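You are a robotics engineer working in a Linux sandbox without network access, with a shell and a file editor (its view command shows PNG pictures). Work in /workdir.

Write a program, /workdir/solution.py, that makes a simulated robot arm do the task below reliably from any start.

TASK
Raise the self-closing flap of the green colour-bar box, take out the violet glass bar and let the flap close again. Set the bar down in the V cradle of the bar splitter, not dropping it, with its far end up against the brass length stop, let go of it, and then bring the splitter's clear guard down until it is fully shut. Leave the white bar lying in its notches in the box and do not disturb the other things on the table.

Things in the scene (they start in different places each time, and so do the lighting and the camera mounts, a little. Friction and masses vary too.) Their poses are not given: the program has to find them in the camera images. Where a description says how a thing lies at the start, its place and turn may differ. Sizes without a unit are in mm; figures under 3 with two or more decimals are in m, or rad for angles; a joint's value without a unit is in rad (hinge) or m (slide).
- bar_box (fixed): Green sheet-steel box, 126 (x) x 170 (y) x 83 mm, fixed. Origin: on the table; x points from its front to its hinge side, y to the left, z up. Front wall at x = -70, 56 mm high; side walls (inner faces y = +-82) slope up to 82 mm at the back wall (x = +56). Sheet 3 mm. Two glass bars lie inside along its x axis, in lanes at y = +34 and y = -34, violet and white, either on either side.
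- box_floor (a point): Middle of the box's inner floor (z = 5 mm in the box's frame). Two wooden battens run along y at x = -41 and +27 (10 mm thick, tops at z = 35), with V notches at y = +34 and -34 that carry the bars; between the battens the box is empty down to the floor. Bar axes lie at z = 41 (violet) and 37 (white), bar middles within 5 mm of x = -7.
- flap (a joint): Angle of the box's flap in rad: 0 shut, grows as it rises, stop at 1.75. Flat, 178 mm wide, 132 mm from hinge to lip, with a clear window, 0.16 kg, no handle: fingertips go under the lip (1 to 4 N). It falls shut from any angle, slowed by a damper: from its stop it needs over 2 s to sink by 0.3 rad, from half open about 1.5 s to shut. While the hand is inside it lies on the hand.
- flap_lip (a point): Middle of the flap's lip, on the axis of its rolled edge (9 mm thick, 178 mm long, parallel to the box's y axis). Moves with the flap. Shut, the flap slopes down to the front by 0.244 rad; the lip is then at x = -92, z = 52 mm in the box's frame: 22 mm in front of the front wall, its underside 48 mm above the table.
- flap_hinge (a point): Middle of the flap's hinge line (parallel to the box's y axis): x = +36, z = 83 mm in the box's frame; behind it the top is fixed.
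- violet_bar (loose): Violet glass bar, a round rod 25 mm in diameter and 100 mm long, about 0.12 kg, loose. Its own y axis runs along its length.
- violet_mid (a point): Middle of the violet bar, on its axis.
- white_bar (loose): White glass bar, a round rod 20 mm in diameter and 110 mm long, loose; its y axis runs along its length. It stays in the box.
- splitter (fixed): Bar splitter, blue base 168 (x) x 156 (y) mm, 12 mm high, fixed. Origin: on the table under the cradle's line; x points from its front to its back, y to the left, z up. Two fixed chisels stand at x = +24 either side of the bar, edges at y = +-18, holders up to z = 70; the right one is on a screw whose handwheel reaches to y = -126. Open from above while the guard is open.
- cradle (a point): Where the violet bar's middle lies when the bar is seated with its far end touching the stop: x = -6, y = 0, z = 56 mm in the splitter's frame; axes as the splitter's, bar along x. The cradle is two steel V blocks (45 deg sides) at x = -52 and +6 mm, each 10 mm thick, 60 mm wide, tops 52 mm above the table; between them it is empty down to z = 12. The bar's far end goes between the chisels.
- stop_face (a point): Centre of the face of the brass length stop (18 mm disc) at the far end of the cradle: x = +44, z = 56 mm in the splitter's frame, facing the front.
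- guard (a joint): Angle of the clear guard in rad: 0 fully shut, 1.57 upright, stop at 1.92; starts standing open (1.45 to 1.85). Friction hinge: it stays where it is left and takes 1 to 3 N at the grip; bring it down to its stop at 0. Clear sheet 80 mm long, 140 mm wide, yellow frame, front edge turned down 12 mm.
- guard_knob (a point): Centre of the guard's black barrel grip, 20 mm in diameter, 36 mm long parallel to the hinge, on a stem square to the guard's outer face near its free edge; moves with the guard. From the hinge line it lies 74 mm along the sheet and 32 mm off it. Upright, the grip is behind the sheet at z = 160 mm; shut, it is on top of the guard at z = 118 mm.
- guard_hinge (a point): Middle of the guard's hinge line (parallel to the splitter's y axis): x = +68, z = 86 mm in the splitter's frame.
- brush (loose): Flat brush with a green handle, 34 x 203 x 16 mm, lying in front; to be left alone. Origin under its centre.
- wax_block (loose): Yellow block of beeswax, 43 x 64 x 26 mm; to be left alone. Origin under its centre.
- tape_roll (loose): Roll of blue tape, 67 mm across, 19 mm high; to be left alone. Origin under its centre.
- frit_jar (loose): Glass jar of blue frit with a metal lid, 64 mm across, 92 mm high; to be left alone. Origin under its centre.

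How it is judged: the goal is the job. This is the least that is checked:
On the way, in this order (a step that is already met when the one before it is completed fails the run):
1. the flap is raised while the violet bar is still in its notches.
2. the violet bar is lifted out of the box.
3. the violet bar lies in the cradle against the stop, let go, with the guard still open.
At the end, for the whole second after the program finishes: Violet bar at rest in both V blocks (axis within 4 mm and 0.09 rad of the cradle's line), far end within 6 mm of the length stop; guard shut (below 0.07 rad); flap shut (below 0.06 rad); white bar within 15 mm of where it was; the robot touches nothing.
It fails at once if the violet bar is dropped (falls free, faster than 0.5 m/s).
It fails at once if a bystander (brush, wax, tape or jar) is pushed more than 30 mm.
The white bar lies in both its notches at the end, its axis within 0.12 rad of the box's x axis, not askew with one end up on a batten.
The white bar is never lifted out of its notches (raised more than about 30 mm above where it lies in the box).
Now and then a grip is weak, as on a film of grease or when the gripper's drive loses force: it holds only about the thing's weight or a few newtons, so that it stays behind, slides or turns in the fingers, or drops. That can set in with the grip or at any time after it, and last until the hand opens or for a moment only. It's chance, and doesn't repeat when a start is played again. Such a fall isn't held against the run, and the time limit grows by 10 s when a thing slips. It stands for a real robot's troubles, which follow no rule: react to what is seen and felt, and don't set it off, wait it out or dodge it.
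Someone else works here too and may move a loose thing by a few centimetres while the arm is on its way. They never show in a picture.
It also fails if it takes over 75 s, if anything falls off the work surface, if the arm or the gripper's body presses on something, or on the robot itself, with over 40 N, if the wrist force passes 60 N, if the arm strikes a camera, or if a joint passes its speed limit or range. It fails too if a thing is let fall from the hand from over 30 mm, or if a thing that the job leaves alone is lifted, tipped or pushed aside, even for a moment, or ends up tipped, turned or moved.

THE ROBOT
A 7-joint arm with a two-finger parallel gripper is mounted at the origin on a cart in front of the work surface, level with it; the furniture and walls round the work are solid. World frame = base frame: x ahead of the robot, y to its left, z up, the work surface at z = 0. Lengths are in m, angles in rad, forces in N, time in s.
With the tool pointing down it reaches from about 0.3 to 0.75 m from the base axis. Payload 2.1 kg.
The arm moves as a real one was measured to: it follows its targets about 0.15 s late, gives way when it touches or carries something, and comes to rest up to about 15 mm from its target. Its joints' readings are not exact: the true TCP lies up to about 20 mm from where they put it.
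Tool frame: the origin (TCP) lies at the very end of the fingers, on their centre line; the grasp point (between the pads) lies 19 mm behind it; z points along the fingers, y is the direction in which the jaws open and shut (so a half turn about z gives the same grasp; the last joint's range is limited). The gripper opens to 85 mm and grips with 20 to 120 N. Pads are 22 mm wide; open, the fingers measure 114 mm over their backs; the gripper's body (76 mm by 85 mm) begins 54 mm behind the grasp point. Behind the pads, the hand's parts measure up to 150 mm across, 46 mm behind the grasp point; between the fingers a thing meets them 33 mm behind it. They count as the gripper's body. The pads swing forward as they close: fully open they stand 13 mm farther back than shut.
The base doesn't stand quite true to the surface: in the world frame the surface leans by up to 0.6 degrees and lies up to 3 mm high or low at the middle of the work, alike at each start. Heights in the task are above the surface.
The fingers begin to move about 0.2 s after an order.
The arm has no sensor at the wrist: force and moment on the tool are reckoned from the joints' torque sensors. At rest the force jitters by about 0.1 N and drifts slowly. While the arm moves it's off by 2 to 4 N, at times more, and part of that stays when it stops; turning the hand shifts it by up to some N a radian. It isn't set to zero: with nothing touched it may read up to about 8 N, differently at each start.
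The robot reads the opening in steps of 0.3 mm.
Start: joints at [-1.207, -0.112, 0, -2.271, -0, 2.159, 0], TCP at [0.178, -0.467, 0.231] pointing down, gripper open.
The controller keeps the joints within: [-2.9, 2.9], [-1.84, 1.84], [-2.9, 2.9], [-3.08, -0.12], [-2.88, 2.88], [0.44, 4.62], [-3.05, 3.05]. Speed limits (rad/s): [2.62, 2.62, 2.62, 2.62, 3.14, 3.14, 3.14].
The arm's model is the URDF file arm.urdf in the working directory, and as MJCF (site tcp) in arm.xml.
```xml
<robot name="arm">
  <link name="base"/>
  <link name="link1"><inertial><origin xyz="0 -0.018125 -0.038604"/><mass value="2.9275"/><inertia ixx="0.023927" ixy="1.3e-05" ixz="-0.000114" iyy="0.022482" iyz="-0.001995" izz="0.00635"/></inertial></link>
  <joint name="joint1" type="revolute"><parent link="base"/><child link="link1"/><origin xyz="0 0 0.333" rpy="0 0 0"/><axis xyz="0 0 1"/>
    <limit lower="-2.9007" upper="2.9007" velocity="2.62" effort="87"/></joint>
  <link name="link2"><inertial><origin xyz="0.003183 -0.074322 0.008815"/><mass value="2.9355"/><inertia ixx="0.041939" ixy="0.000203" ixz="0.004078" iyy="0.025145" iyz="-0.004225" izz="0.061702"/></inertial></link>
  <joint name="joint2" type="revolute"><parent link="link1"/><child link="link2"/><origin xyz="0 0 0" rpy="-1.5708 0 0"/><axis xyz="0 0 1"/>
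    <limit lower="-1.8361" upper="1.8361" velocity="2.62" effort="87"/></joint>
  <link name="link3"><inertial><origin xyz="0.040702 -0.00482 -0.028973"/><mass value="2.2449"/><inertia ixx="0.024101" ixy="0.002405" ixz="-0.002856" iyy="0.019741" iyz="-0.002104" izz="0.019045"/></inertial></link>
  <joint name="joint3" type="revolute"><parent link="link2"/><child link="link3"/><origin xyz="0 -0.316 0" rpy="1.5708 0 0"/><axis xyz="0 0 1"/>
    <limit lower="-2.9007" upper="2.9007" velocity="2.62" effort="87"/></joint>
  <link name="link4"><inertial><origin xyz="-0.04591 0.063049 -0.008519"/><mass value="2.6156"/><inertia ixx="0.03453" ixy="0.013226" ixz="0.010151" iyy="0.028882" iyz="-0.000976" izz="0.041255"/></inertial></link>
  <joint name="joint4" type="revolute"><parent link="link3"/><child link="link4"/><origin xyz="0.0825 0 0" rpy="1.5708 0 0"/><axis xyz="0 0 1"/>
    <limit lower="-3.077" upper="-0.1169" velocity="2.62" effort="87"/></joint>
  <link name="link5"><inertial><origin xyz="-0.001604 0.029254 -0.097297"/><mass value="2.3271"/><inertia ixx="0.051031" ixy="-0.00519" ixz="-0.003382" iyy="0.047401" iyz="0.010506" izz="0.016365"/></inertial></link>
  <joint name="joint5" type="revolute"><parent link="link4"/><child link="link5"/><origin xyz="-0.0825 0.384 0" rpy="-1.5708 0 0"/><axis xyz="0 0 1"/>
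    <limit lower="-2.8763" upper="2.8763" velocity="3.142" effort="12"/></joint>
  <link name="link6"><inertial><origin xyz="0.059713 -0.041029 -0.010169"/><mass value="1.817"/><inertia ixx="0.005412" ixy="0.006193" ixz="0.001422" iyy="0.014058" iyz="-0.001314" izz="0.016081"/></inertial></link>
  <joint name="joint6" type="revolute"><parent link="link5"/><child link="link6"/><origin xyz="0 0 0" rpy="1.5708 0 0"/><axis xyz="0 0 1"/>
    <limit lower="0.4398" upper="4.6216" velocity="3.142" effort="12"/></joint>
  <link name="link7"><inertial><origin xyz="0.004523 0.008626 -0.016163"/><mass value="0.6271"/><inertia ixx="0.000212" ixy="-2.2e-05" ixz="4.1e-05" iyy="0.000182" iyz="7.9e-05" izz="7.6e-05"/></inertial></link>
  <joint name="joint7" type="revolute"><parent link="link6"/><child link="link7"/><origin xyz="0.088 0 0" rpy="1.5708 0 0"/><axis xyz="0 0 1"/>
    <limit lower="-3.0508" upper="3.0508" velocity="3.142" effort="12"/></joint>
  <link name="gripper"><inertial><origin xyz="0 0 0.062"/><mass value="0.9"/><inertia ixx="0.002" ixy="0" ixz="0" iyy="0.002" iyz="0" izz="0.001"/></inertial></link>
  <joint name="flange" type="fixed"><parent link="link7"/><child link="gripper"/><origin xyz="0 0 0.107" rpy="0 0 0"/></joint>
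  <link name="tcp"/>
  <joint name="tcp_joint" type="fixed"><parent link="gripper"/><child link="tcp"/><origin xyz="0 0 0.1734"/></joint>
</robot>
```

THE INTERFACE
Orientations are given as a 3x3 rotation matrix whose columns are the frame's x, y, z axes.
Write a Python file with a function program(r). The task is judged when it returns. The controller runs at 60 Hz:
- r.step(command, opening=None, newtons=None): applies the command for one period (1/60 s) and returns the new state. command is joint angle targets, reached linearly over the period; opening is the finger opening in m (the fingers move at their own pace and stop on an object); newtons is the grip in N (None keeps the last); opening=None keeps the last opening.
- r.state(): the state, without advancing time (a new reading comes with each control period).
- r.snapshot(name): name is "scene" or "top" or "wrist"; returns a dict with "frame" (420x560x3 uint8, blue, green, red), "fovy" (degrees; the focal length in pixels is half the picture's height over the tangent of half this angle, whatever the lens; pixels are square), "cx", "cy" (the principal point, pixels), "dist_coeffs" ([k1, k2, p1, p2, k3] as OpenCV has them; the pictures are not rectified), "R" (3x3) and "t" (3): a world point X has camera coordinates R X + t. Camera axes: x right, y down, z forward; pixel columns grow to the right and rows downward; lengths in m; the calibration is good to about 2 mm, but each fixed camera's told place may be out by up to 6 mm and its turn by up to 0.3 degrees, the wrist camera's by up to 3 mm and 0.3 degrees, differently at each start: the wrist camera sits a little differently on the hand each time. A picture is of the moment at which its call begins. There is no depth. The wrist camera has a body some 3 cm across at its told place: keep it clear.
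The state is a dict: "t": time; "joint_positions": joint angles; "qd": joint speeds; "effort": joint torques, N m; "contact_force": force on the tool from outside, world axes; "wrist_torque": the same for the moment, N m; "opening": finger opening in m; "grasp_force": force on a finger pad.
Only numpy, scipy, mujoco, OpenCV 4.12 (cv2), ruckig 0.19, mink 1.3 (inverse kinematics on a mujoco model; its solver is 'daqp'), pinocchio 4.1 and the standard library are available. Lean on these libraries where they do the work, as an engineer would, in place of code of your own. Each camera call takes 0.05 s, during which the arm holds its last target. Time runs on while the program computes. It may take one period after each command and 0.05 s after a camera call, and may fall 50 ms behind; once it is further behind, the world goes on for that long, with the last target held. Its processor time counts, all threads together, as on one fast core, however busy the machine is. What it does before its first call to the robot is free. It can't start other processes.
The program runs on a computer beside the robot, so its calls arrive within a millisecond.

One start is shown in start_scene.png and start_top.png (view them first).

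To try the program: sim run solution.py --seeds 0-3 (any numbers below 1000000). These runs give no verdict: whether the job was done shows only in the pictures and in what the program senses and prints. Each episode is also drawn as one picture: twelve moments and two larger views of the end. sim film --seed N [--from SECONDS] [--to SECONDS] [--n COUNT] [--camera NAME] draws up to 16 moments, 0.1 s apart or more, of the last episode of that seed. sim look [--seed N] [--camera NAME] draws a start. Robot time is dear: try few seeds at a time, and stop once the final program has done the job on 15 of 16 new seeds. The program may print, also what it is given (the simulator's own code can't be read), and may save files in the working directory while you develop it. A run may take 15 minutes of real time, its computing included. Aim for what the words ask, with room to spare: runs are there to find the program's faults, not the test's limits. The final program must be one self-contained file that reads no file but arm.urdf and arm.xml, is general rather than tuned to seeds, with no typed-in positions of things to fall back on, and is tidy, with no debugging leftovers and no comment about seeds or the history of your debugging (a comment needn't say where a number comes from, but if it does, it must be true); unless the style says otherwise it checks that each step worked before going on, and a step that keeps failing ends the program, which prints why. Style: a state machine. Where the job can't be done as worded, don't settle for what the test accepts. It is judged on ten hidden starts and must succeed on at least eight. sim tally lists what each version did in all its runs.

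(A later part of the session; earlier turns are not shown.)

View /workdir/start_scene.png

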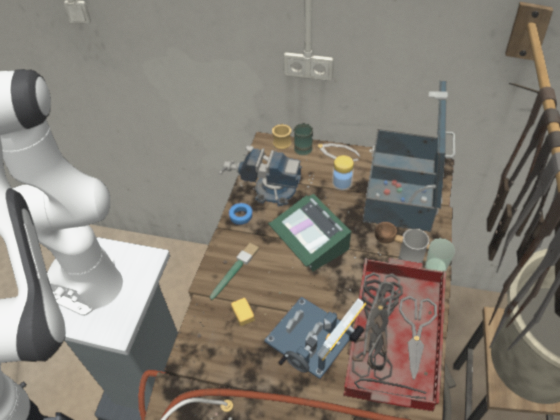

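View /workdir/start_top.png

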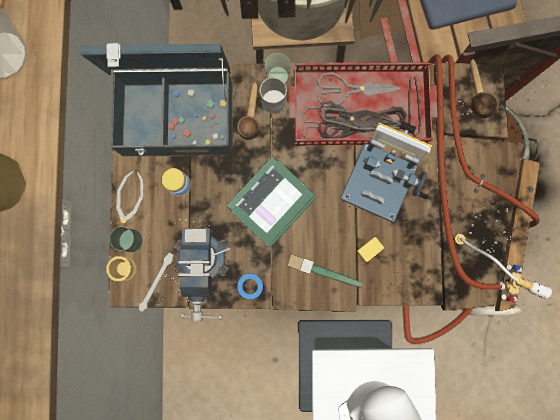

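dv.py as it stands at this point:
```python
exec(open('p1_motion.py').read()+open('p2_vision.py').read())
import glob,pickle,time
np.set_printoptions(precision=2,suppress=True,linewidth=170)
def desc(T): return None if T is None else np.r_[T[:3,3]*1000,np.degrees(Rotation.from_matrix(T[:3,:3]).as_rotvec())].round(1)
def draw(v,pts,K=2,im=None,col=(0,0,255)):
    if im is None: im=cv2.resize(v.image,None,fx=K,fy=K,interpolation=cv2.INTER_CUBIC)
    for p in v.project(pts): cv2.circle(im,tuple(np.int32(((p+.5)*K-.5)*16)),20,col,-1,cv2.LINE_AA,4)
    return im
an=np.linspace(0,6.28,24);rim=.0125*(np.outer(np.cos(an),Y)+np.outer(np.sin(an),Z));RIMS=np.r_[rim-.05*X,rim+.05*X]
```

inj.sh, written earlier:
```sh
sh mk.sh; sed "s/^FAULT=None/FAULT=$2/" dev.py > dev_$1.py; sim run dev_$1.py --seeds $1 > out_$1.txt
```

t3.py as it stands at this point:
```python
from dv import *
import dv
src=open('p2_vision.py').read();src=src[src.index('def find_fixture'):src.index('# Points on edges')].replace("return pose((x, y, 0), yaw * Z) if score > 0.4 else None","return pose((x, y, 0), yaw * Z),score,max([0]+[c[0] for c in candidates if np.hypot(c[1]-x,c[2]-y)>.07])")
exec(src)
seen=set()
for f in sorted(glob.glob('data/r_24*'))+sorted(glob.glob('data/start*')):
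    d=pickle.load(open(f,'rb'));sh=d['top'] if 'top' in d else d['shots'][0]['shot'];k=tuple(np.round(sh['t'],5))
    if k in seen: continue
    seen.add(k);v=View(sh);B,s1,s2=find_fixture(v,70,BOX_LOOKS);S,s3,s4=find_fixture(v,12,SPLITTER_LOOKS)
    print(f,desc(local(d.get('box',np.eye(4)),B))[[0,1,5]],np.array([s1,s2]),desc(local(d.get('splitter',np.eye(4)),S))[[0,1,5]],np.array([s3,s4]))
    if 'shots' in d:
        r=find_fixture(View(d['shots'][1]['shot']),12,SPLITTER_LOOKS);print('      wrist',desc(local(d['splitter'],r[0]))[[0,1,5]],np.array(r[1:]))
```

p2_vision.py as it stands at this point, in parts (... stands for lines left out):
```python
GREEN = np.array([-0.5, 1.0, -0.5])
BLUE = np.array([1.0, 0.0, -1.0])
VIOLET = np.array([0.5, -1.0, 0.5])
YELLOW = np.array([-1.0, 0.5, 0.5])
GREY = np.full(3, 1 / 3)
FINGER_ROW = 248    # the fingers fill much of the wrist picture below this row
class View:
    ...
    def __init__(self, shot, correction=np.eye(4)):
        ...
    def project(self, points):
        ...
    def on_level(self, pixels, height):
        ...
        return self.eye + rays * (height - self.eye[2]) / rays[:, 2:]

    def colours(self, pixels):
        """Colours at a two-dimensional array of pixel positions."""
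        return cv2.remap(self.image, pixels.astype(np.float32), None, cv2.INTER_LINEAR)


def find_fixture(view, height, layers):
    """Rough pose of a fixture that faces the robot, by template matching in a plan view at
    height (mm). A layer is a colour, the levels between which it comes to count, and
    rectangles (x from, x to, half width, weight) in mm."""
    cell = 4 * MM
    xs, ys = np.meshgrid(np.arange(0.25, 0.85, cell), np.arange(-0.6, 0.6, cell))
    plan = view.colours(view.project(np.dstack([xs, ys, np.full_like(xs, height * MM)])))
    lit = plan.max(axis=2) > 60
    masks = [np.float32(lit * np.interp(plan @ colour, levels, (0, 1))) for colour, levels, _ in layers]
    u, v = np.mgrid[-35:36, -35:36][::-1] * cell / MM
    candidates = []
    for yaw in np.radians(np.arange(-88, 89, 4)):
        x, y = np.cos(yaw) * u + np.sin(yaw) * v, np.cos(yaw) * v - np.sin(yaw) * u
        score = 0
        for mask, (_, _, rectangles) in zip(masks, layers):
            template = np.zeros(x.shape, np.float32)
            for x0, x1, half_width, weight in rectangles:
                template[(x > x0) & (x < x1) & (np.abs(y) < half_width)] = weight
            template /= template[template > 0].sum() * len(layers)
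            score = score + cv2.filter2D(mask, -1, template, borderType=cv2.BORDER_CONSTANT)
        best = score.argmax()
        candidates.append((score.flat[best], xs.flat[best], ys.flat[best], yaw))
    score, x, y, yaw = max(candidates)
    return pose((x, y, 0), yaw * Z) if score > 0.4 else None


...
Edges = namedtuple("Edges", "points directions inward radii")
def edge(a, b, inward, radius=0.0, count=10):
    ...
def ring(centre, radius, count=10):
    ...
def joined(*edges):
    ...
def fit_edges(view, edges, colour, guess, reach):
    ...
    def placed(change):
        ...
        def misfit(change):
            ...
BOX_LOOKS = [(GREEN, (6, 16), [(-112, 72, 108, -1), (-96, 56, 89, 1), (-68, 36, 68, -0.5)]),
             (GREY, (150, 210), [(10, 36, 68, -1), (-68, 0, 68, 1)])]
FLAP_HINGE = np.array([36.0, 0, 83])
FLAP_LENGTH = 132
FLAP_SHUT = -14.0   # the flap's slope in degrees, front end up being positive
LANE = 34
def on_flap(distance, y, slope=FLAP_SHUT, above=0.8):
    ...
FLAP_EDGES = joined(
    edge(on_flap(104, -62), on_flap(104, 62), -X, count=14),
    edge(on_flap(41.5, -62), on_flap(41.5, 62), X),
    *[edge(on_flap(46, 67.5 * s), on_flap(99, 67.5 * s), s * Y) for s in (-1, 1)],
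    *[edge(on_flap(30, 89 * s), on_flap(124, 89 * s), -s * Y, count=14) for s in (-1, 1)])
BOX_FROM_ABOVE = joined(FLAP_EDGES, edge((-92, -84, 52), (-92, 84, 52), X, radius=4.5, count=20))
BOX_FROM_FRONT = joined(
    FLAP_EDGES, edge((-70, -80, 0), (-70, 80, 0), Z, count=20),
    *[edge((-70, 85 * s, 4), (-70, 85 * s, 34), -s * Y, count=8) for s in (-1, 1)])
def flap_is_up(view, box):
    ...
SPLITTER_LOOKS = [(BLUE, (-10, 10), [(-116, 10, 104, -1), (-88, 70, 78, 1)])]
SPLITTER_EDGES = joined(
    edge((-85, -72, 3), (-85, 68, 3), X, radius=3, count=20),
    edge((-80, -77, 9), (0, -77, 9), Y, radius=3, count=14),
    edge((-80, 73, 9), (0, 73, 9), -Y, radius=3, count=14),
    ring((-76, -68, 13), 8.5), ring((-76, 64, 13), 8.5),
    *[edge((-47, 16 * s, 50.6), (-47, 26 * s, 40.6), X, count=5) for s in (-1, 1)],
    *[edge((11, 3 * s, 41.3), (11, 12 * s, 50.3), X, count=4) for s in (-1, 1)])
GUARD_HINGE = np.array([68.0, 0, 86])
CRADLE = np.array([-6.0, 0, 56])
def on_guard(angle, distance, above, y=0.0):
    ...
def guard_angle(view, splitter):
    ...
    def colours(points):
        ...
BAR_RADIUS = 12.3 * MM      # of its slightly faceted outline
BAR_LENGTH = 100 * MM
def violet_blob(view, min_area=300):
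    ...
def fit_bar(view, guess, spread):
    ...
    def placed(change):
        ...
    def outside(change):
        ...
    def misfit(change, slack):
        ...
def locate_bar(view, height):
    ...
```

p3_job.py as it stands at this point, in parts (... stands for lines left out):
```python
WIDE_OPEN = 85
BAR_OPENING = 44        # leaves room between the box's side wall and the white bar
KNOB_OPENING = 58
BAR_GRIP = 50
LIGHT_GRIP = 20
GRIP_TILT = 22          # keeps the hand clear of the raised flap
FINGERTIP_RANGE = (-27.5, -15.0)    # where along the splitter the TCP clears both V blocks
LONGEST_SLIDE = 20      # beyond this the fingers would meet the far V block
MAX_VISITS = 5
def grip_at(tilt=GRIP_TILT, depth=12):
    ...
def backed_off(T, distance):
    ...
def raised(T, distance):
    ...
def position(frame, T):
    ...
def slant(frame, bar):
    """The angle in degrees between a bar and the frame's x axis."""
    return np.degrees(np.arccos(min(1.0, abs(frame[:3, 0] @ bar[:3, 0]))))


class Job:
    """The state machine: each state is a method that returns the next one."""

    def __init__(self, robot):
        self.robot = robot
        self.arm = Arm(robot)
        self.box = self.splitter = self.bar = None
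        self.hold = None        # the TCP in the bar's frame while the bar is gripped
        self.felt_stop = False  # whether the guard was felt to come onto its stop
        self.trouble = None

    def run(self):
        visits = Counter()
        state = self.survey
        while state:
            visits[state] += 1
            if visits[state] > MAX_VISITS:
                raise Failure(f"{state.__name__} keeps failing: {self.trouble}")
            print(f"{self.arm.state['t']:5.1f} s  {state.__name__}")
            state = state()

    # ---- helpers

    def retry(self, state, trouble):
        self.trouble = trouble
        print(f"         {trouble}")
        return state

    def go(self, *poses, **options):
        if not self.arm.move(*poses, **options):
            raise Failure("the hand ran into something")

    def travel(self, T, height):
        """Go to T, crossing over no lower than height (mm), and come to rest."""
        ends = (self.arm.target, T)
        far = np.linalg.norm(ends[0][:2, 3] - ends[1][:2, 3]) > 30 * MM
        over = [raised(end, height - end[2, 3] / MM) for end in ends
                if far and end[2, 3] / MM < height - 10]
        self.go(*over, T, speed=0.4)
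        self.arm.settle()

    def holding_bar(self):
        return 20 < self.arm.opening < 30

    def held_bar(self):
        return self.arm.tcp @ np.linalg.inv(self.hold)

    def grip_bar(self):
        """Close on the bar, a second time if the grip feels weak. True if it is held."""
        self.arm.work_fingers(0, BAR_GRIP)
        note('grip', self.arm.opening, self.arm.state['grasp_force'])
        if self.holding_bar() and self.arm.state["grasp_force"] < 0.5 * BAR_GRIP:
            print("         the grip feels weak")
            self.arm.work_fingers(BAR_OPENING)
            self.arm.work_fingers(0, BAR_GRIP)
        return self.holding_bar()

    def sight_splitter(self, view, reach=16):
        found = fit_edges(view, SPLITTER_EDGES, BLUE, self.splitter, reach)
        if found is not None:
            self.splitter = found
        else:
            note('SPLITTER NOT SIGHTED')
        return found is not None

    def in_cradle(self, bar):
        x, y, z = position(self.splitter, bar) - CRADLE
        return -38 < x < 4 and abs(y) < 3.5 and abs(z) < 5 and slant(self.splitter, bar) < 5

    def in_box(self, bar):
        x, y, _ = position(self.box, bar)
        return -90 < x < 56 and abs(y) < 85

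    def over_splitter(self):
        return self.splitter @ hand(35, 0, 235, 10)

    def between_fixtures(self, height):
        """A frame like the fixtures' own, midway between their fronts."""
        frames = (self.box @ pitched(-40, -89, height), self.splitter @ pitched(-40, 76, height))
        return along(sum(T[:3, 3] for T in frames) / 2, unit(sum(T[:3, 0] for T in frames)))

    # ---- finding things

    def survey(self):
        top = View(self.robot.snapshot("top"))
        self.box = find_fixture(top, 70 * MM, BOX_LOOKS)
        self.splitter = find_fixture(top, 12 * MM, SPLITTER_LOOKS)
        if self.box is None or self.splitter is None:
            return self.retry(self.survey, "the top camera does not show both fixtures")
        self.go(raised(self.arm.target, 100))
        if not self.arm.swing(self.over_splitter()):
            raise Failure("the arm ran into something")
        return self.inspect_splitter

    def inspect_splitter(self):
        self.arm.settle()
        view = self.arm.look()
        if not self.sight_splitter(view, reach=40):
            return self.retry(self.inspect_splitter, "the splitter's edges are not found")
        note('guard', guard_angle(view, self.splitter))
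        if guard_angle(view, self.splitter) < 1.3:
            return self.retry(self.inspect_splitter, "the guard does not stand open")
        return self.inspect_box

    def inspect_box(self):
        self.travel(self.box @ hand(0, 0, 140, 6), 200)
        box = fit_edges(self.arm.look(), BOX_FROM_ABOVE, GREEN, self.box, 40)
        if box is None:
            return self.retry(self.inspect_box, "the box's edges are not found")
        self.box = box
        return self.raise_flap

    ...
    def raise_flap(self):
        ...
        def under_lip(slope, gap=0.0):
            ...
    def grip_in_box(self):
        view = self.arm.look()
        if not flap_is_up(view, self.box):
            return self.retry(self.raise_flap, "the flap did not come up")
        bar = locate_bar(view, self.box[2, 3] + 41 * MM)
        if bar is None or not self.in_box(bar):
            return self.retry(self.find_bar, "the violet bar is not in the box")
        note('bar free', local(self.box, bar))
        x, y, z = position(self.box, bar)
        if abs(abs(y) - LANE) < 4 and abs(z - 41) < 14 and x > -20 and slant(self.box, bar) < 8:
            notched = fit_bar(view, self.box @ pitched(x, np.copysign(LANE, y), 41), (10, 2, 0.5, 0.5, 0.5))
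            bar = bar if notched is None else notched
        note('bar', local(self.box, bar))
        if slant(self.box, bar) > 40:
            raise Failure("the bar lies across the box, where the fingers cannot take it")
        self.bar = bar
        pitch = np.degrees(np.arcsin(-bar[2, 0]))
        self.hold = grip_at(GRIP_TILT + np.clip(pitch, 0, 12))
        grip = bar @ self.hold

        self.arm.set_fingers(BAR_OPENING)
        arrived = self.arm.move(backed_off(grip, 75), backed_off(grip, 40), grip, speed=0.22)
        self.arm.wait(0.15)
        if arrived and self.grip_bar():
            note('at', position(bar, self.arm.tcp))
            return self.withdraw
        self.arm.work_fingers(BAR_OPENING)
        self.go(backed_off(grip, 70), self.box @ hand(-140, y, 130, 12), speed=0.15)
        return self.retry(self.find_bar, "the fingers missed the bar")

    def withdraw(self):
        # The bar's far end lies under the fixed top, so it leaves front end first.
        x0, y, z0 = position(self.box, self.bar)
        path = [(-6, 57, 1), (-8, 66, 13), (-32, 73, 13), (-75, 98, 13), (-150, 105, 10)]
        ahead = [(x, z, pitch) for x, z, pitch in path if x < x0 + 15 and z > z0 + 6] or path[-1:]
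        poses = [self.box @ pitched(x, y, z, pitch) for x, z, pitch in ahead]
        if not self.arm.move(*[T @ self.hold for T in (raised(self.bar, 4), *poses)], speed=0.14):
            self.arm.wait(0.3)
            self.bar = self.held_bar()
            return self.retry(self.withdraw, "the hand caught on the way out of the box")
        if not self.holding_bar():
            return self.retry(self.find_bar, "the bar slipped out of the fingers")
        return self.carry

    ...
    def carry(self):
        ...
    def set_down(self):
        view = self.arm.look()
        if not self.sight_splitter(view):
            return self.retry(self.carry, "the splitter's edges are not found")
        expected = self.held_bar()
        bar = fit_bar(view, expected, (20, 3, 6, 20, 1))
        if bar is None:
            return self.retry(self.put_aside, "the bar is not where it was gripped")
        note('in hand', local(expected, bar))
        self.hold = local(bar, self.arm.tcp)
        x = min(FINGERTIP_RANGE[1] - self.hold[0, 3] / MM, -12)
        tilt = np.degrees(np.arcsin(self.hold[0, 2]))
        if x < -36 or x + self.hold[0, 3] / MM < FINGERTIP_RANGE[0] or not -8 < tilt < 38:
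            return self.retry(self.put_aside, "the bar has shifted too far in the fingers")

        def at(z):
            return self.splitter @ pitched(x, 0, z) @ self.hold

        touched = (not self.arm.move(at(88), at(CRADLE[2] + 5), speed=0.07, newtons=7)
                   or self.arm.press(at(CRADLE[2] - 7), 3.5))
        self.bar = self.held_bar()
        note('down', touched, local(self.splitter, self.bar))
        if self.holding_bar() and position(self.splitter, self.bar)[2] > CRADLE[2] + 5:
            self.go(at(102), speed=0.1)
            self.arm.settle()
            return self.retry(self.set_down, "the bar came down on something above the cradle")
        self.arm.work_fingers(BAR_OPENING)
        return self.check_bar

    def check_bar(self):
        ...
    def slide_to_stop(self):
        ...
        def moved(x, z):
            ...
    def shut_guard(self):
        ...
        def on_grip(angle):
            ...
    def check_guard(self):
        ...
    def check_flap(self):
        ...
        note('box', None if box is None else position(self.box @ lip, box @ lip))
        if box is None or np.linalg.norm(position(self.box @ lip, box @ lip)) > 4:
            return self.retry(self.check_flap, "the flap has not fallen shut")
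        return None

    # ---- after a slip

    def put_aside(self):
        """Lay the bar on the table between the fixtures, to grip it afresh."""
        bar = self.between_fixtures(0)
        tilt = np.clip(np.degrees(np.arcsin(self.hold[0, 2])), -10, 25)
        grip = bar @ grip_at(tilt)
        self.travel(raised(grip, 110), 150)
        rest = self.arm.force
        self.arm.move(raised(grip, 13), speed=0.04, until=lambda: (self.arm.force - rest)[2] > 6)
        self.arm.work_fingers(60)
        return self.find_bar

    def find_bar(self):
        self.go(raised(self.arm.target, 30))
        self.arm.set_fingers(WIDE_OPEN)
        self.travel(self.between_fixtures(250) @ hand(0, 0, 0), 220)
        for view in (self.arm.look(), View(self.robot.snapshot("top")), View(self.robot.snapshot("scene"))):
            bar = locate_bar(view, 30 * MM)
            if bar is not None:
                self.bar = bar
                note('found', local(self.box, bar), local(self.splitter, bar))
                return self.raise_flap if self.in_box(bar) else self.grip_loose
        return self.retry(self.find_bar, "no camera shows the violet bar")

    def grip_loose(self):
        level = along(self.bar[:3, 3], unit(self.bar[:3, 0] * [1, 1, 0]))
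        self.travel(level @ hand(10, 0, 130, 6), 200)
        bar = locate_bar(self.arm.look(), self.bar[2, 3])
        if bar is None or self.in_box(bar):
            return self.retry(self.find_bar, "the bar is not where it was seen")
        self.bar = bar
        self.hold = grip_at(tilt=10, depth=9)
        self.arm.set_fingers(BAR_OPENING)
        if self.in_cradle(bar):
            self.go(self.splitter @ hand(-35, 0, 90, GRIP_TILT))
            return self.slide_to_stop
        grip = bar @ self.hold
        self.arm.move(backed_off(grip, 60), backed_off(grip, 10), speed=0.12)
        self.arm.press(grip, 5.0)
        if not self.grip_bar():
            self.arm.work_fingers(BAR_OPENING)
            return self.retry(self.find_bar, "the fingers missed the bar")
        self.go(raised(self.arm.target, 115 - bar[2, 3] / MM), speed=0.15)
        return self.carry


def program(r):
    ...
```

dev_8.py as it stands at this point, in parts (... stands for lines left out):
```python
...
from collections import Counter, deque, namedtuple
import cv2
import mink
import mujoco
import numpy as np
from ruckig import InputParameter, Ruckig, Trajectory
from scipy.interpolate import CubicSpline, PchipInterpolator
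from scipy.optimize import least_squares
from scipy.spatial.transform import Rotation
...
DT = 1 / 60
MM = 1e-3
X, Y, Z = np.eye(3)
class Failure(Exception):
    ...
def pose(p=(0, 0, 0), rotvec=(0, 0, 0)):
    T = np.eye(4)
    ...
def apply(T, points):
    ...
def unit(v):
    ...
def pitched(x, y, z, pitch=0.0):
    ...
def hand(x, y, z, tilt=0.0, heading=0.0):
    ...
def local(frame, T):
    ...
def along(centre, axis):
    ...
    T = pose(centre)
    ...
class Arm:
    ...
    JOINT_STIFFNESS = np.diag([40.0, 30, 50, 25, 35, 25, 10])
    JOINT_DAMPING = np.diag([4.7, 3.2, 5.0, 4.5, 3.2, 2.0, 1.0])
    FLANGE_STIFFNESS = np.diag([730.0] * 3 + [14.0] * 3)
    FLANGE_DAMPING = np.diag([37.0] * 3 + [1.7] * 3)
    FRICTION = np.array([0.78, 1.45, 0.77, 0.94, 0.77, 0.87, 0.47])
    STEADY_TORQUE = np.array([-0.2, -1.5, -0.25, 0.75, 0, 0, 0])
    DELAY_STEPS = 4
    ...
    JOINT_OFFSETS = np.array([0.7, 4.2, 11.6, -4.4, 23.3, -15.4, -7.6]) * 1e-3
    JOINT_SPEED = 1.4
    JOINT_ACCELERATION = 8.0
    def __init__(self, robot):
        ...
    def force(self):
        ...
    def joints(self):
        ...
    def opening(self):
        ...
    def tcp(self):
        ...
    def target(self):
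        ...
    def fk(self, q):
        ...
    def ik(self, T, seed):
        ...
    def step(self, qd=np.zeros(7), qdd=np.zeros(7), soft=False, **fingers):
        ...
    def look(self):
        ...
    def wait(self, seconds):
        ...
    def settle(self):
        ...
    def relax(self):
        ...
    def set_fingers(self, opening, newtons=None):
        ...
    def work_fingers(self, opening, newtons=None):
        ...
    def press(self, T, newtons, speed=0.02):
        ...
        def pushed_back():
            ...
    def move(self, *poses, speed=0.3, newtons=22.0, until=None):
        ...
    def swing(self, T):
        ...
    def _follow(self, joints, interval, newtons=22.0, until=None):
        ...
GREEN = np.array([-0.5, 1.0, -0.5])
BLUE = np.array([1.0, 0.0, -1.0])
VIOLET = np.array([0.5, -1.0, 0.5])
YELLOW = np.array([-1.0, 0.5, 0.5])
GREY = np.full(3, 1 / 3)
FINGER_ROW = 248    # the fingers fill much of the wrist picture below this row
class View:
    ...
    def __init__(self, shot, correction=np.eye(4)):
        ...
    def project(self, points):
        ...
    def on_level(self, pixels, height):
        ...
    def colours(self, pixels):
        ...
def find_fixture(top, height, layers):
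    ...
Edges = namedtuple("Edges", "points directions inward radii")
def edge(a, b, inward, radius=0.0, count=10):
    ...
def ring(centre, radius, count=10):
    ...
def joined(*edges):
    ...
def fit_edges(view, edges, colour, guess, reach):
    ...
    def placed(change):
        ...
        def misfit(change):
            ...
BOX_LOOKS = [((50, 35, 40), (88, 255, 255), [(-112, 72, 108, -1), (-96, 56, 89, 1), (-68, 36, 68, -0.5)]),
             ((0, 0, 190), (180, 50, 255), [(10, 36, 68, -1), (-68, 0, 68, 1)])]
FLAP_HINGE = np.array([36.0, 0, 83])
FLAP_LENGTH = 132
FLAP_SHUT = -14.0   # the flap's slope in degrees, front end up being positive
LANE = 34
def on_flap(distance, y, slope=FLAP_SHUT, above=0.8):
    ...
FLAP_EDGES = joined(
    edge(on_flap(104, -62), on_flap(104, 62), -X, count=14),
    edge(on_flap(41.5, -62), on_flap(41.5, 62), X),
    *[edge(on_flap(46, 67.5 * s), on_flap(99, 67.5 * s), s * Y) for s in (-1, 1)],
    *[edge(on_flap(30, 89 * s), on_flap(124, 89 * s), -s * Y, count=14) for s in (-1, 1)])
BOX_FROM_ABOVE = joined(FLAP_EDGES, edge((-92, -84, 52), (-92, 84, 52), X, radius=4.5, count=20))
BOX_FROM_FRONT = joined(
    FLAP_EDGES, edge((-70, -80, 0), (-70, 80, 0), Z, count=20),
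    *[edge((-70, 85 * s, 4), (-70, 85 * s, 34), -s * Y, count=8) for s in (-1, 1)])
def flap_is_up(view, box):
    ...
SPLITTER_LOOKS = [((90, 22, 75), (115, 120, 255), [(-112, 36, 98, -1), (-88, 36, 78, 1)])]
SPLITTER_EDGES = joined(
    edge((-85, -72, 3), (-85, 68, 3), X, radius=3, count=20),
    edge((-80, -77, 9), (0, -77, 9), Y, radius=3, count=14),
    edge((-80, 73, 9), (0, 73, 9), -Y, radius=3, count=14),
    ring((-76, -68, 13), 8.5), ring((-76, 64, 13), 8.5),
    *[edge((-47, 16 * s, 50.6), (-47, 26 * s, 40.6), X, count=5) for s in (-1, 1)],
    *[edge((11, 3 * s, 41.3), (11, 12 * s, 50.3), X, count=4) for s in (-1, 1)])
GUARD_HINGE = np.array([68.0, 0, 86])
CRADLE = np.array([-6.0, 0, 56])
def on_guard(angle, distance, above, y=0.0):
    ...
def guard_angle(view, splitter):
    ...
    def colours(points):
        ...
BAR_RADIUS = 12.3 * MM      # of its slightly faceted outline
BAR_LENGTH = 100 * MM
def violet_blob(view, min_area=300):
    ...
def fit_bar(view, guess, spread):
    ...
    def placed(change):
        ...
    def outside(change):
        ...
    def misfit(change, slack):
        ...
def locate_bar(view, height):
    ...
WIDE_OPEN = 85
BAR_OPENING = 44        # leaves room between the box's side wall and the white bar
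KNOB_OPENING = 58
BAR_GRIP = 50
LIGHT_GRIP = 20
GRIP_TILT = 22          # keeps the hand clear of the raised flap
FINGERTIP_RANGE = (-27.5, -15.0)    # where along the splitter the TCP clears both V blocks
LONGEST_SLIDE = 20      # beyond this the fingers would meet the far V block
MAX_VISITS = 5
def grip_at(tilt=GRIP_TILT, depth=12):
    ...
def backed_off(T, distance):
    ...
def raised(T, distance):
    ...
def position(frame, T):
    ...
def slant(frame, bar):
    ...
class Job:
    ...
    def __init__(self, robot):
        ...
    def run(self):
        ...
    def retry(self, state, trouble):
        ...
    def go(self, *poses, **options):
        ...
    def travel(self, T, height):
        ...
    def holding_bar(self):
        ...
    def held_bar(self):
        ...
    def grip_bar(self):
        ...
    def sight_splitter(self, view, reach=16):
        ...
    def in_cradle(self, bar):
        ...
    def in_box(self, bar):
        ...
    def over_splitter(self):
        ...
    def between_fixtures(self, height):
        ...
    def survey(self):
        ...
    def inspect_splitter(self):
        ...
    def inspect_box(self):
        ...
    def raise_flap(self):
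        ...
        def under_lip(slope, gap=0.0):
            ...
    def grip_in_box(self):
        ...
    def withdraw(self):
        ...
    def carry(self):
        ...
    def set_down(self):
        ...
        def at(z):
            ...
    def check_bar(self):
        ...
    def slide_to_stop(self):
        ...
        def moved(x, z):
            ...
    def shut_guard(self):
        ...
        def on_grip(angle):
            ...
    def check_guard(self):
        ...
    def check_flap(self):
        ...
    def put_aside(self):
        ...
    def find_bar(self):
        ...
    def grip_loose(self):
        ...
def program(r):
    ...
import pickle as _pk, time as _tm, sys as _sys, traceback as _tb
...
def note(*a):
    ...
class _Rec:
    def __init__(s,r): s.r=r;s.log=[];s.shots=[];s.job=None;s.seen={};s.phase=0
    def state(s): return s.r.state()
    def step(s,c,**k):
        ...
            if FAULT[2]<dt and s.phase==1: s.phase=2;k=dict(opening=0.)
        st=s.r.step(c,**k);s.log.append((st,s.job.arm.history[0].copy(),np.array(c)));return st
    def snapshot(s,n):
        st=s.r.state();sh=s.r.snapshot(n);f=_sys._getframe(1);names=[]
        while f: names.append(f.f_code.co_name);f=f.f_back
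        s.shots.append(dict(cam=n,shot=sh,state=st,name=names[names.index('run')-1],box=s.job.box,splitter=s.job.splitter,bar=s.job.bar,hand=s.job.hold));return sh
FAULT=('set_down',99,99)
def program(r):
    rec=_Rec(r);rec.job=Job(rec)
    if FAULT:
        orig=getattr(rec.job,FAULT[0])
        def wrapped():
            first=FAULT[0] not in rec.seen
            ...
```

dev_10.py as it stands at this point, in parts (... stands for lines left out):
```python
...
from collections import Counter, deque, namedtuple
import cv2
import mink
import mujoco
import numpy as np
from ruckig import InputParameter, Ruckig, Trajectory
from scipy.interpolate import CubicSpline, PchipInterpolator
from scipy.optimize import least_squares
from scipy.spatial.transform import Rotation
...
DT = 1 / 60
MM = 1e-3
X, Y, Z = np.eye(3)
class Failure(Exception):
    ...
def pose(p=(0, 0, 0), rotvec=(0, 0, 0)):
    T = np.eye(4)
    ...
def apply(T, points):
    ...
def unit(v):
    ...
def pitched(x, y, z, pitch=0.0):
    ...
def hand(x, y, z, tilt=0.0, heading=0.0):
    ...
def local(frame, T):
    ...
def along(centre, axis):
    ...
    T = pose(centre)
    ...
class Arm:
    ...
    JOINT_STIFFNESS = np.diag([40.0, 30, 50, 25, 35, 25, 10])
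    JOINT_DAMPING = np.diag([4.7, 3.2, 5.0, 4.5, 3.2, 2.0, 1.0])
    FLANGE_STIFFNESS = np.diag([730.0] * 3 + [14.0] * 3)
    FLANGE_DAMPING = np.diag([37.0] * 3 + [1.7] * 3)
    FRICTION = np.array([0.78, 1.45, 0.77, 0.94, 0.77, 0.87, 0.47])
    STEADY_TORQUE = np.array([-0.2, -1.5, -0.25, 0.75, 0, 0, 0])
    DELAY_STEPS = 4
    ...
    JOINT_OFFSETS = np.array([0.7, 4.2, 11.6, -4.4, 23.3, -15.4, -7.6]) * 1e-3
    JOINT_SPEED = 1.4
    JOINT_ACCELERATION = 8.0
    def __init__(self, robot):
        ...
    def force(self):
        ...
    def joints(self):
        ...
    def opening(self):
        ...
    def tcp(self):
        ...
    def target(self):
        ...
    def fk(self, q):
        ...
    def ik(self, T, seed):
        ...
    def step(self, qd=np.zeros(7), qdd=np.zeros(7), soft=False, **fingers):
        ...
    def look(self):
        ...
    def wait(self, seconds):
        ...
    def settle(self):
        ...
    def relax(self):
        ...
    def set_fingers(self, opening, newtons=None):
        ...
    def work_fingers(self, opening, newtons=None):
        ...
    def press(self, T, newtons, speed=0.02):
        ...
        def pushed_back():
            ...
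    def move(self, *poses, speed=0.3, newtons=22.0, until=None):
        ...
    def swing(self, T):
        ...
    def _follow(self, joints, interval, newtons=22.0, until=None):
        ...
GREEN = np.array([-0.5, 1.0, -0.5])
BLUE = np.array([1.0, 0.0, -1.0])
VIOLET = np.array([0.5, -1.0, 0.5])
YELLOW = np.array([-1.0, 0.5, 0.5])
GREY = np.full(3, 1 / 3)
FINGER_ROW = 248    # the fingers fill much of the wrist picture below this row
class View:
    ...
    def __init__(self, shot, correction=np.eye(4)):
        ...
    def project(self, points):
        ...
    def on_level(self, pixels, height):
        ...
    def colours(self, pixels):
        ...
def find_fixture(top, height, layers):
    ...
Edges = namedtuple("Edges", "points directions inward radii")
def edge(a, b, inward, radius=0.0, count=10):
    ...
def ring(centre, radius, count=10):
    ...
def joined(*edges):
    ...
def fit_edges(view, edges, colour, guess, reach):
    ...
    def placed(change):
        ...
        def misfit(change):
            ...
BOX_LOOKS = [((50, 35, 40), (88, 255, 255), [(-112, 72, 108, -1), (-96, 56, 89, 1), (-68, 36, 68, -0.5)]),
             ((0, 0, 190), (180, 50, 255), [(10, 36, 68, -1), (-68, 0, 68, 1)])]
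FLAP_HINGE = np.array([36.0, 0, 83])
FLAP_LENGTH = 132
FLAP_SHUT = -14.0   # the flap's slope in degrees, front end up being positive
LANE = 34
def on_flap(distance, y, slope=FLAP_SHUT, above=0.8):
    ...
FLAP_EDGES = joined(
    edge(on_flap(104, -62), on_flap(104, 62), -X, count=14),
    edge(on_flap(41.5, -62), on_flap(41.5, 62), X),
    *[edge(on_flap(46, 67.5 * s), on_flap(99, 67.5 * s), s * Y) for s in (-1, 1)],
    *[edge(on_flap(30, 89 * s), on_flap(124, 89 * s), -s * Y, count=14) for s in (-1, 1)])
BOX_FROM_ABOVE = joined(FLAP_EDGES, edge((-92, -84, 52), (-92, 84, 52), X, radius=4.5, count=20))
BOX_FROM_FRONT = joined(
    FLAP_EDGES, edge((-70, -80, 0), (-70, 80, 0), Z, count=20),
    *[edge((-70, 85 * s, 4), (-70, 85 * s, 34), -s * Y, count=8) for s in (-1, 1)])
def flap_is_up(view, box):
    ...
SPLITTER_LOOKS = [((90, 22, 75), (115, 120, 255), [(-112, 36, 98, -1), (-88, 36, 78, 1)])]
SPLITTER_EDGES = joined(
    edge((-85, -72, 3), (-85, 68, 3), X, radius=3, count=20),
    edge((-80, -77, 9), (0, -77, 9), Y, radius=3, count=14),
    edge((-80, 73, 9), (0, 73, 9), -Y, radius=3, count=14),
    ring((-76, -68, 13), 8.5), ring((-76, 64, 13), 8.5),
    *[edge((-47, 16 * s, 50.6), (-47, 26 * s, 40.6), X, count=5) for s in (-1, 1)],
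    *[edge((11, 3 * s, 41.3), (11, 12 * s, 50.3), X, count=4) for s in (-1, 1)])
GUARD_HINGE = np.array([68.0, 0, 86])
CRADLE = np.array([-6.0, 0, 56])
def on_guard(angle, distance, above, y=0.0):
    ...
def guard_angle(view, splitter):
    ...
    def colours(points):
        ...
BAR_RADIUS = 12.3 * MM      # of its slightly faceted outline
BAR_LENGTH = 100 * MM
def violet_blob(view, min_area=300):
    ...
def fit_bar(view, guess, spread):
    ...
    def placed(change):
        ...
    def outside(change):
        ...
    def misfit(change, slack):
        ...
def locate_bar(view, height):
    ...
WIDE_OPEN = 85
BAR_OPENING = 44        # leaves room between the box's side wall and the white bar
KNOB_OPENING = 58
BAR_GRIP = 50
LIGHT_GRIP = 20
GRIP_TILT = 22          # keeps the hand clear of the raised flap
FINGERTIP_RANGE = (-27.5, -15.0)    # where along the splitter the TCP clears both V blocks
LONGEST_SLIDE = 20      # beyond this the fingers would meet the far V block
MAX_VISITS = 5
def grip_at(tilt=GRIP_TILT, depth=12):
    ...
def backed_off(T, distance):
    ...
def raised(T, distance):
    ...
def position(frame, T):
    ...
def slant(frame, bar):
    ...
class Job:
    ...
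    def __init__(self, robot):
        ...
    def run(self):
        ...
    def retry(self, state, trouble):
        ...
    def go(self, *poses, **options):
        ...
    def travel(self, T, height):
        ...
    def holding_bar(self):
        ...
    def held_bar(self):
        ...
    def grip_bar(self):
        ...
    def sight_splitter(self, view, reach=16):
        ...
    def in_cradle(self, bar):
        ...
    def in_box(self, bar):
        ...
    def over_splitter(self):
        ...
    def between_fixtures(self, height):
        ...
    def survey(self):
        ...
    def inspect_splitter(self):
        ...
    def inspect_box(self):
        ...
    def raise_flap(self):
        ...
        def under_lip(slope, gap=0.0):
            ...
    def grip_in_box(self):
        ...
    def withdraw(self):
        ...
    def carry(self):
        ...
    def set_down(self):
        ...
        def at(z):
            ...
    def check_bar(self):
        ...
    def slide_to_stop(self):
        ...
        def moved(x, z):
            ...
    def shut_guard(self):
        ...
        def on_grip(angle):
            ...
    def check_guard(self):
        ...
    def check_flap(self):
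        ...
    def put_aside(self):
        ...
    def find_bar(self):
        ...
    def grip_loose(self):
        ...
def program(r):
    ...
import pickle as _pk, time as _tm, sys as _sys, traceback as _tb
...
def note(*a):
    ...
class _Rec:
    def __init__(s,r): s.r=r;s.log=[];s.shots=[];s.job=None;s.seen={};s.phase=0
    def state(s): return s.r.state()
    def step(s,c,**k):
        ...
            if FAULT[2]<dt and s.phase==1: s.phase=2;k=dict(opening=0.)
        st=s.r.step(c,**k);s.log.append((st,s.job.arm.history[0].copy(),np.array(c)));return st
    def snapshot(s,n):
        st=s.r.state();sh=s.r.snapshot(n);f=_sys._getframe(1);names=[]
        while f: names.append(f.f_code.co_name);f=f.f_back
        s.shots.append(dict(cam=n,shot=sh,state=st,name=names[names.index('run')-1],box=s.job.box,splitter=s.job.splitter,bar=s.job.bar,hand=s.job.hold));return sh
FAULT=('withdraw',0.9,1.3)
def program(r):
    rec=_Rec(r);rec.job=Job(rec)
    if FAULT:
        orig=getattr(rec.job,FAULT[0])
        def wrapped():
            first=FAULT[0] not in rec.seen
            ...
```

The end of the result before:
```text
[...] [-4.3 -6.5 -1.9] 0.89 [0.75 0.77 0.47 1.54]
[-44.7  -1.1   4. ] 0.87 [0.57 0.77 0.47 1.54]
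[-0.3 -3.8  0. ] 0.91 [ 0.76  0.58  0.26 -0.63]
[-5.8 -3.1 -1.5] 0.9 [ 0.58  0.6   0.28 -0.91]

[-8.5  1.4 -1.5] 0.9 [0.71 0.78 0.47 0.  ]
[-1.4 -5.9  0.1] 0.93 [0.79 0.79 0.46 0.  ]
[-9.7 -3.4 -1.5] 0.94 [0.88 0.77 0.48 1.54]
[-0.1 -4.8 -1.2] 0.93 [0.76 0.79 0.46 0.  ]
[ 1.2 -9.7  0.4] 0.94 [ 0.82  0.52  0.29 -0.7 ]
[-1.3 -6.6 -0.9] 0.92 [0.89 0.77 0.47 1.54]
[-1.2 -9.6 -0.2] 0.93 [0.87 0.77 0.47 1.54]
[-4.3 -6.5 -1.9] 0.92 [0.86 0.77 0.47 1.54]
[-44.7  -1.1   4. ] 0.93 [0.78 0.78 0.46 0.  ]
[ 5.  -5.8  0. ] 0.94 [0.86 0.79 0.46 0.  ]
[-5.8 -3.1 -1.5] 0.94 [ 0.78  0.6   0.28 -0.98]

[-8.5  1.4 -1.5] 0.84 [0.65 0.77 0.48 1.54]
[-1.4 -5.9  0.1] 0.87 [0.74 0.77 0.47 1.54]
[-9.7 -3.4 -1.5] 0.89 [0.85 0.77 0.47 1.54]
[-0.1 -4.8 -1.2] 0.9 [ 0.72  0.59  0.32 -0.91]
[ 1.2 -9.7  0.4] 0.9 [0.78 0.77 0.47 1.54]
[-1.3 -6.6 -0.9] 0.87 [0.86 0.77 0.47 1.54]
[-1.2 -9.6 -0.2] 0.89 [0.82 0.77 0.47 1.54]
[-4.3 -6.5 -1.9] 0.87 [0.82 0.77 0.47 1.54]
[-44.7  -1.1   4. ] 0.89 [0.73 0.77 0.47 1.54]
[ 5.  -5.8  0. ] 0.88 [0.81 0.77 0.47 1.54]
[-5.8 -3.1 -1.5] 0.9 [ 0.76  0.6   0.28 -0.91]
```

```bash
cd /workdir; python3 - <<'E'
s=open('p2_vision.py').read()
s=s.replace('def find_fixture(view, height, layers):','def find_fixture(view, height, layers, apart_from=None):')
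s=s.replace('''    """Rough pose of a fixture that faces the robot, by template matching in a plan view at
    height (mm). A layer is a colour, the levels between which it comes to count, and
    rectangles (x from, x to, half width, weight) in mm."""''','''    """Rough pose of a fixture that is within reach and faces the robot, by template matching
    in a plan view at height (mm). A layer is a colour, the levels between which it comes
    to count, and rectangles (x from, x to, half width, weight) in mm."""''')
s=s.replace("    lit = plan.max(axis=2) > 60\n","""    possible = np.hypot(xs, ys) < 0.76
    if apart_from is not None:
        possible &= np.hypot(xs - apart_from[0, 3], ys - apart_from[1, 3]) > 0.15
    lit = plan.max(axis=2) > 60
""")
s=s.replace("        best = score.argmax()\n","        score *= possible\n        best = score.argmax()\n")
open('p2_vision.py','w').write(s)

s=open('p3_job.py').read()
s=s.replace("find_fixture(top, 70 * MM, BOX_LOOKS)","find_fixture(top, 70, BOX_LOOKS)").replace("find_fixture(top, 12 * MM, SPLITTER_LOOKS)","find_fixture(top, 12, SPLITTER_LOOKS, apart_from=self.box)")
s=s.replace("""            return self.retry(self.inspect_splitter, "the splitter's edges are not found")
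""","""            self.splitter = self.look_again(self.splitter, 12, SPLITTER_LOOKS, apart_from=self.box)
            self.travel(self.over_splitter(), 230)
            return self.retry(self.inspect_splitter, "the splitter's edges are not found")
""")
s=s.replace("""            return self.retry(self.inspect_box, "the box's edges are not found")
""","""            self.box = self.look_again(self.box, 70, BOX_LOOKS)
            return self.retry(self.inspect_box, "the box's edges are not found")
""")
s=s.replace("""    def in_cradle(self""",'''    def look_again(self, fixture, *looks, **options):
        """A new rough pose of a fixture, from the wrist camera high above it."""
        self.travel(fixture @ hand(0, 0, 300), 230)
        found = find_fixture(self.arm.look(), *looks, **options)
        return fixture if found is None else found

    def in_cradle(self''')
s=s.replace("-38 < x < 4","-38 < x < 8").replace("20 < self.arm.opening < 30","18 < self.arm.opening < 30")
a=s.index("    def between_fixtures");b=s.index("    # ---- finding things")
s=s[:a]+s[b:]

a=s.index("        self.hold = local(bar, self.arm.tcp)");b=s.index("        self.bar = self.held_bar()\n        note('down'")
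s=s[:a]+'''        self.hold = local(bar, self.arm.tcp)
        # If the bar has turned further than the hand can make up for, the V blocks level it.
        tilt = np.degrees(np.arctan2(self.hold[0, 2], -self.hold[2, 2]))
        pitch = tilt - np.clip(tilt, -5, 32)
        tips = (pitched(0, 0, 0, pitch) @ self.hold)[0, 3] / MM
        x = min(FINGERTIP_RANGE[1] - tips, -12)
        if x < -36 or x + tips < FINGERTIP_RANGE[0] or abs(pitch) > 28:
            return self.retry(self.put_aside, "the bar has shifted too far in the fingers")

        def at(z):
            return self.splitter @ pitched(x, 0, z, pitch) @ self.hold

        clear = CRADLE[2] + 5 + 40 * abs(np.tan(np.radians(pitch)))
        if pitch:
            self.arm.set_fingers(0, LIGHT_GRIP)
        touched = (not self.arm.move(at(max(88, clear + 5)), at(clear), speed=0.07, newtons=7)
                   or self.arm.press(at(CRADLE[2] - 7), 12.0 if pitch else 3.5))
'''+s[b:]
s=s.replace("position(self.splitter, self.bar)[2] > CRADLE[2] + 5:","position(self.splitter, self.bar)[2] > max(CRADLE[2] + 5, clear - 2):")
s=s.replace("self.hold = grip_at(GRIP_TILT + np.clip(pitch, 0, 12))","self.hold = grip_at(max(GRIP_TILT, pitch + 12))")

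a=s.index("    def put_aside");b=s.index("    def grip_loose")
s=s[:a]+'''    def put_aside(self):
        """Lay the bar on the table beside the splitter, to grip it afresh."""
        tilt = np.clip(np.degrees(np.arcsin(self.hold[0, 2])), -5, 25)
        grip = self.splitter @ pitched(-30, 118, 12.5) @ grip_at(tilt)
        self.travel(raised(grip, 80), 140)
        self.arm.set_fingers(0, LIGHT_GRIP)
        self.arm.press(grip, 10.0, speed=0.05)
        self.arm.work_fingers(BAR_OPENING)
        return self.find_bar

    def find_bar(self):
        self.arm.move(raised(self.arm.target, max(10, 130 - self.arm.target[2, 3] / MM)))
        self.arm.set_fingers(WIDE_OPEN)
        middle = (self.box[:3, 3] + self.splitter[:3, 3]) / 2
        self.travel(along(middle, unit(middle * [1, 1, 0])) @ hand(-50, 0, 250), 220)
        for camera in ("wrist", "top", "scene"):
            view = self.arm.look() if camera == "wrist" else View(self.robot.snapshot(camera))
            bar = locate_bar(view, 30 * MM)
            if bar is not None:
                self.bar = bar
                note('found', local(self.box, bar), local(self.splitter, bar))
                return self.raise_flap if self.in_box(bar) else self.grip_loose
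        return self.retry(self.find_bar, "no camera shows the violet bar")

'''+s[b:]
open('p3_job.py','w').write(s)
E
cat > t3.py <<'E'
from dv import *
src=open('p2_vision.py').read();src=src[src.index('def find_fixture'):src.index('# Points on edges')].replace("return pose((x, y, 0), yaw * Z) if score > 0.4 else None","return pose((x, y, 0), yaw * Z),score,max([0]+[c[0] for c in candidates if np.hypot(c[1]-x,c[2]-y)>.07])")
exec(src);seen=set()
for f in sorted(glob.glob('data/r_24*')):
    d=pickle.load(open(f,'rb'));sh=d['shots'][0]['shot'];k=tuple(np.round(sh['t'],5))
    if k in seen: continue
    seen.add(k);v=View(sh);B,s1,s2=find_fixture(v,70,BOX_LOOKS);S,s3,s4=find_fixture(v,12,SPLITTER_LOOKS,B)
    print(desc(local(d['box'],B))[[0,1,5]],np.array([s1,s2]),desc(local(d['splitter'],S))[[0,1,5]],np.array([s3,s4]))
E
python3 t3.py
sh inj.sh 8 "('set_down',99,99)"; sh inj.sh 10 "('withdraw',0.9,1.3)"; cat out_8.txt out_10.txt
```

```text
[ 0.5  5.8 -1.7] [0.81 0.  ] [-8.5  1.4 -1.5] [0.85 0.  ]
[-0.1 -5.   0.5] [0.84 0.  ] [-1.4 -5.9  0.1] [0.88 0.  ]
[-3.3  2.  -2.7] [0.84 0.  ] [-9.7 -3.4 -1.5] [0.91 0.  ]
[ 1.  -5.6  1. ] [0.85 0.  ] [-0.1 -4.8 -1.2] [0.89 0.  ]
[-6.1 -8.2 -1.2] [0.84 0.  ] [ 1.2 -9.7  0.4] [0.9 0. ]
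[ 1.3 -4.9  0.2] [0.84 0.22] [-5.  -8.2 -0.9] [0.89 0.  ]
[-5.8 -2.4  1.7] [0.83 0.  ] [-1.2 -9.6 -0.2] [0.9 0. ]
[-5.7 -1.6 -0.7] [0.85 0.  ] [-4.3 -6.5 -1.9] [0.89 0.  ]
[0. 0. 0.] [0.85 0.  ] [-44.7  -1.1   4. ] [0.87 0.  ]
[ 1.8 -6.9 -1.6] [0.84 0.  ] [-0.3 -3.8  0. ] [0.91 0.  ]
[-3.6  1.9 -1.4] [0.83 0.22] [-5.8 -3.1 -1.5] [0.9 0. ]
seed 8: ran (73.25 s, 0.32 s of it while the program computed)
  peaks (forces smoothed over 0.04 s; joint_speed as a share of its limit): {'wrist_N': 36.98, 'joint_speed': 0.53}
  printed:
      0.0 s  survey
      2.5 s  inspect_splitter
                guard 1.72
      2.6 s  inspect_box
      4.9 s  raise_flap
                near [-1.1  0.1  1.   0.1 -0.  -0.1]
     12.1 s  grip_in_box
                bar free [-3.1 34.9 36.8 -0.  -1.   0.1]
                bar [-4.2 34.2 40.9 -0.   0.   0.1]
                grip 23.21 48.98
                at [  5.74  -0.19 -11.69]
     14.5 s  withdraw
     16.9 s  carry
     20.4 s  set_down
     20.4 s  put_aside
     26.0 s  find_bar
                found [-125.3  -51.2   10.     2.2    2.9  -73.6] [-26.4 118.6  11.1  -0.    2.5   1.2]
     30.3 s  grip_loose
                grip 0.0 0.0
             the fingers missed the bar
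     36.3 s  find_bar
                found [-125.6  -51.2   11.1    3.5    4.5  -73.3] [-26.5 118.4  12.2  -0.    4.4   1.4]
     39.2 s  grip_loose
                grip 0.0 0.0
             the fingers missed the bar
     45.2 s  find_bar
                found [-125.5  -51.1   10.8    2.6    3.4  -73.6] [-26.5 118.5  11.9  -0.    3.1   1.1]
     48.0 s  grip_loose
                grip 0.0 0.0
             the fingers missed the bar
     54.0 s  find_bar
                found [-125.6  -51.2   10.9    2.6    3.4  -73.7] [-26.5 118.4  12.   -0.    3.1   1.1]
     57.0 s  grip_loose
                grip 0.0 0.0
             the fingers missed the bar
     63.0 s  find_bar
                found [-125.4  -51.2   10.5    2.5    3.3  -73.7] [-26.5 118.5  11.6  -0.    3.    1.1]
     65.9 s  grip_loose
                grip 0.0 0.0
             the fingers missed the bar
    Traceback (most recent call last):
      File "/workdir/dev_8.py", line 1020, in program
        try: rec.job.run();print('done',r.state()['t'])
             ~~~~~~~~~~~^^
      File "/workdir/dev_8.py", line 617, in run
        raise Failure(f"{state.__name__} keeps failing: {self.trouble}")
    program.Failure: find_bar keeps failing: the fingers missed the bar
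    
    data/r_26358968.pkl
seed 8 drawn, picture: /workdir/pics/film_26_8.png
1 run
seed 10: ran (56.03 s, 0.46 s of it while the program computed)
  peaks (forces smoothed over 0.04 s; joint_speed as a share of its limit): {'wrist_N': 19.37, 'joint_speed': 0.54}
  printed:
      0.0 s  survey
      2.7 s  inspect_splitter
                guard 1.79
      2.8 s  inspect_box
      4.9 s  raise_flap
                near [-0.7 -0.4  2.4  0.  -0.  -0.2]
     11.5 s  grip_in_box
                bar free [ -6.7 -34.4  38.3  -0.    0.4  -0.1]
                bar [ -7.5 -34.1  40.9  -0.    0.   -0. ]
                grip 23.21 49.25
                at [  5.8    1.32 -12.  ]
     13.8 s  withdraw
    INJECT
             the bar slipped out of the fingers
     16.2 s  find_bar
                found [-32.8 -31.8  18.7   0.1   7.5  -1.7] [-104.4  233.3   18.9   -4.6    6.    62. ]
     18.6 s  raise_flap
                near [-0.3 -0.6  2.  -0.  -0.  -0.3]
     25.6 s  grip_in_box
                bar free [-35.8 -34.1  44.6  -1.7  22.4   5. ]
                bar [-35.8 -34.1  44.6  -1.7  22.4   5. ]
                grip 23.75 48.88
                at [ 8.51  2.53 -8.86]
     27.9 s  withdraw
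     30.1 s  carry
     34.0 s  set_down
                in hand [10.4 -1.3  0.2 -0.  11.9 -0.3]
                down True [-13.    0.3  52.    0.3  14.6   0.1]
     37.3 s  check_bar
                seated [-13.8   0.4  55.7  -0.    0.7   0.1]
     37.3 s  slide_to_stop
                slid True 8.22 [ 7.63 -0.    0.25] 7.75
     41.9 s  check_bar
                seated [-6.2  0.4 55.8 -0.   1.   0. ]
     44.1 s  shut_guard
                guard 1.8
                knob 35.49 21.72
                shut True [-4.8 -1.9  2.   0.4 -0.1 -0.2] 35.49
     52.4 s  check_guard
                guard 0.02
                final bar [-6.4  0.5 56.   0.  -0.4 -0.4]
     52.6 s  check_flap
                box [0.08 0.01 0.01]
    done 54.675
    data/r_26443600.pkl
seed 10 drawn, picture: /workdir/pics/film_27_10.png
1 run
```

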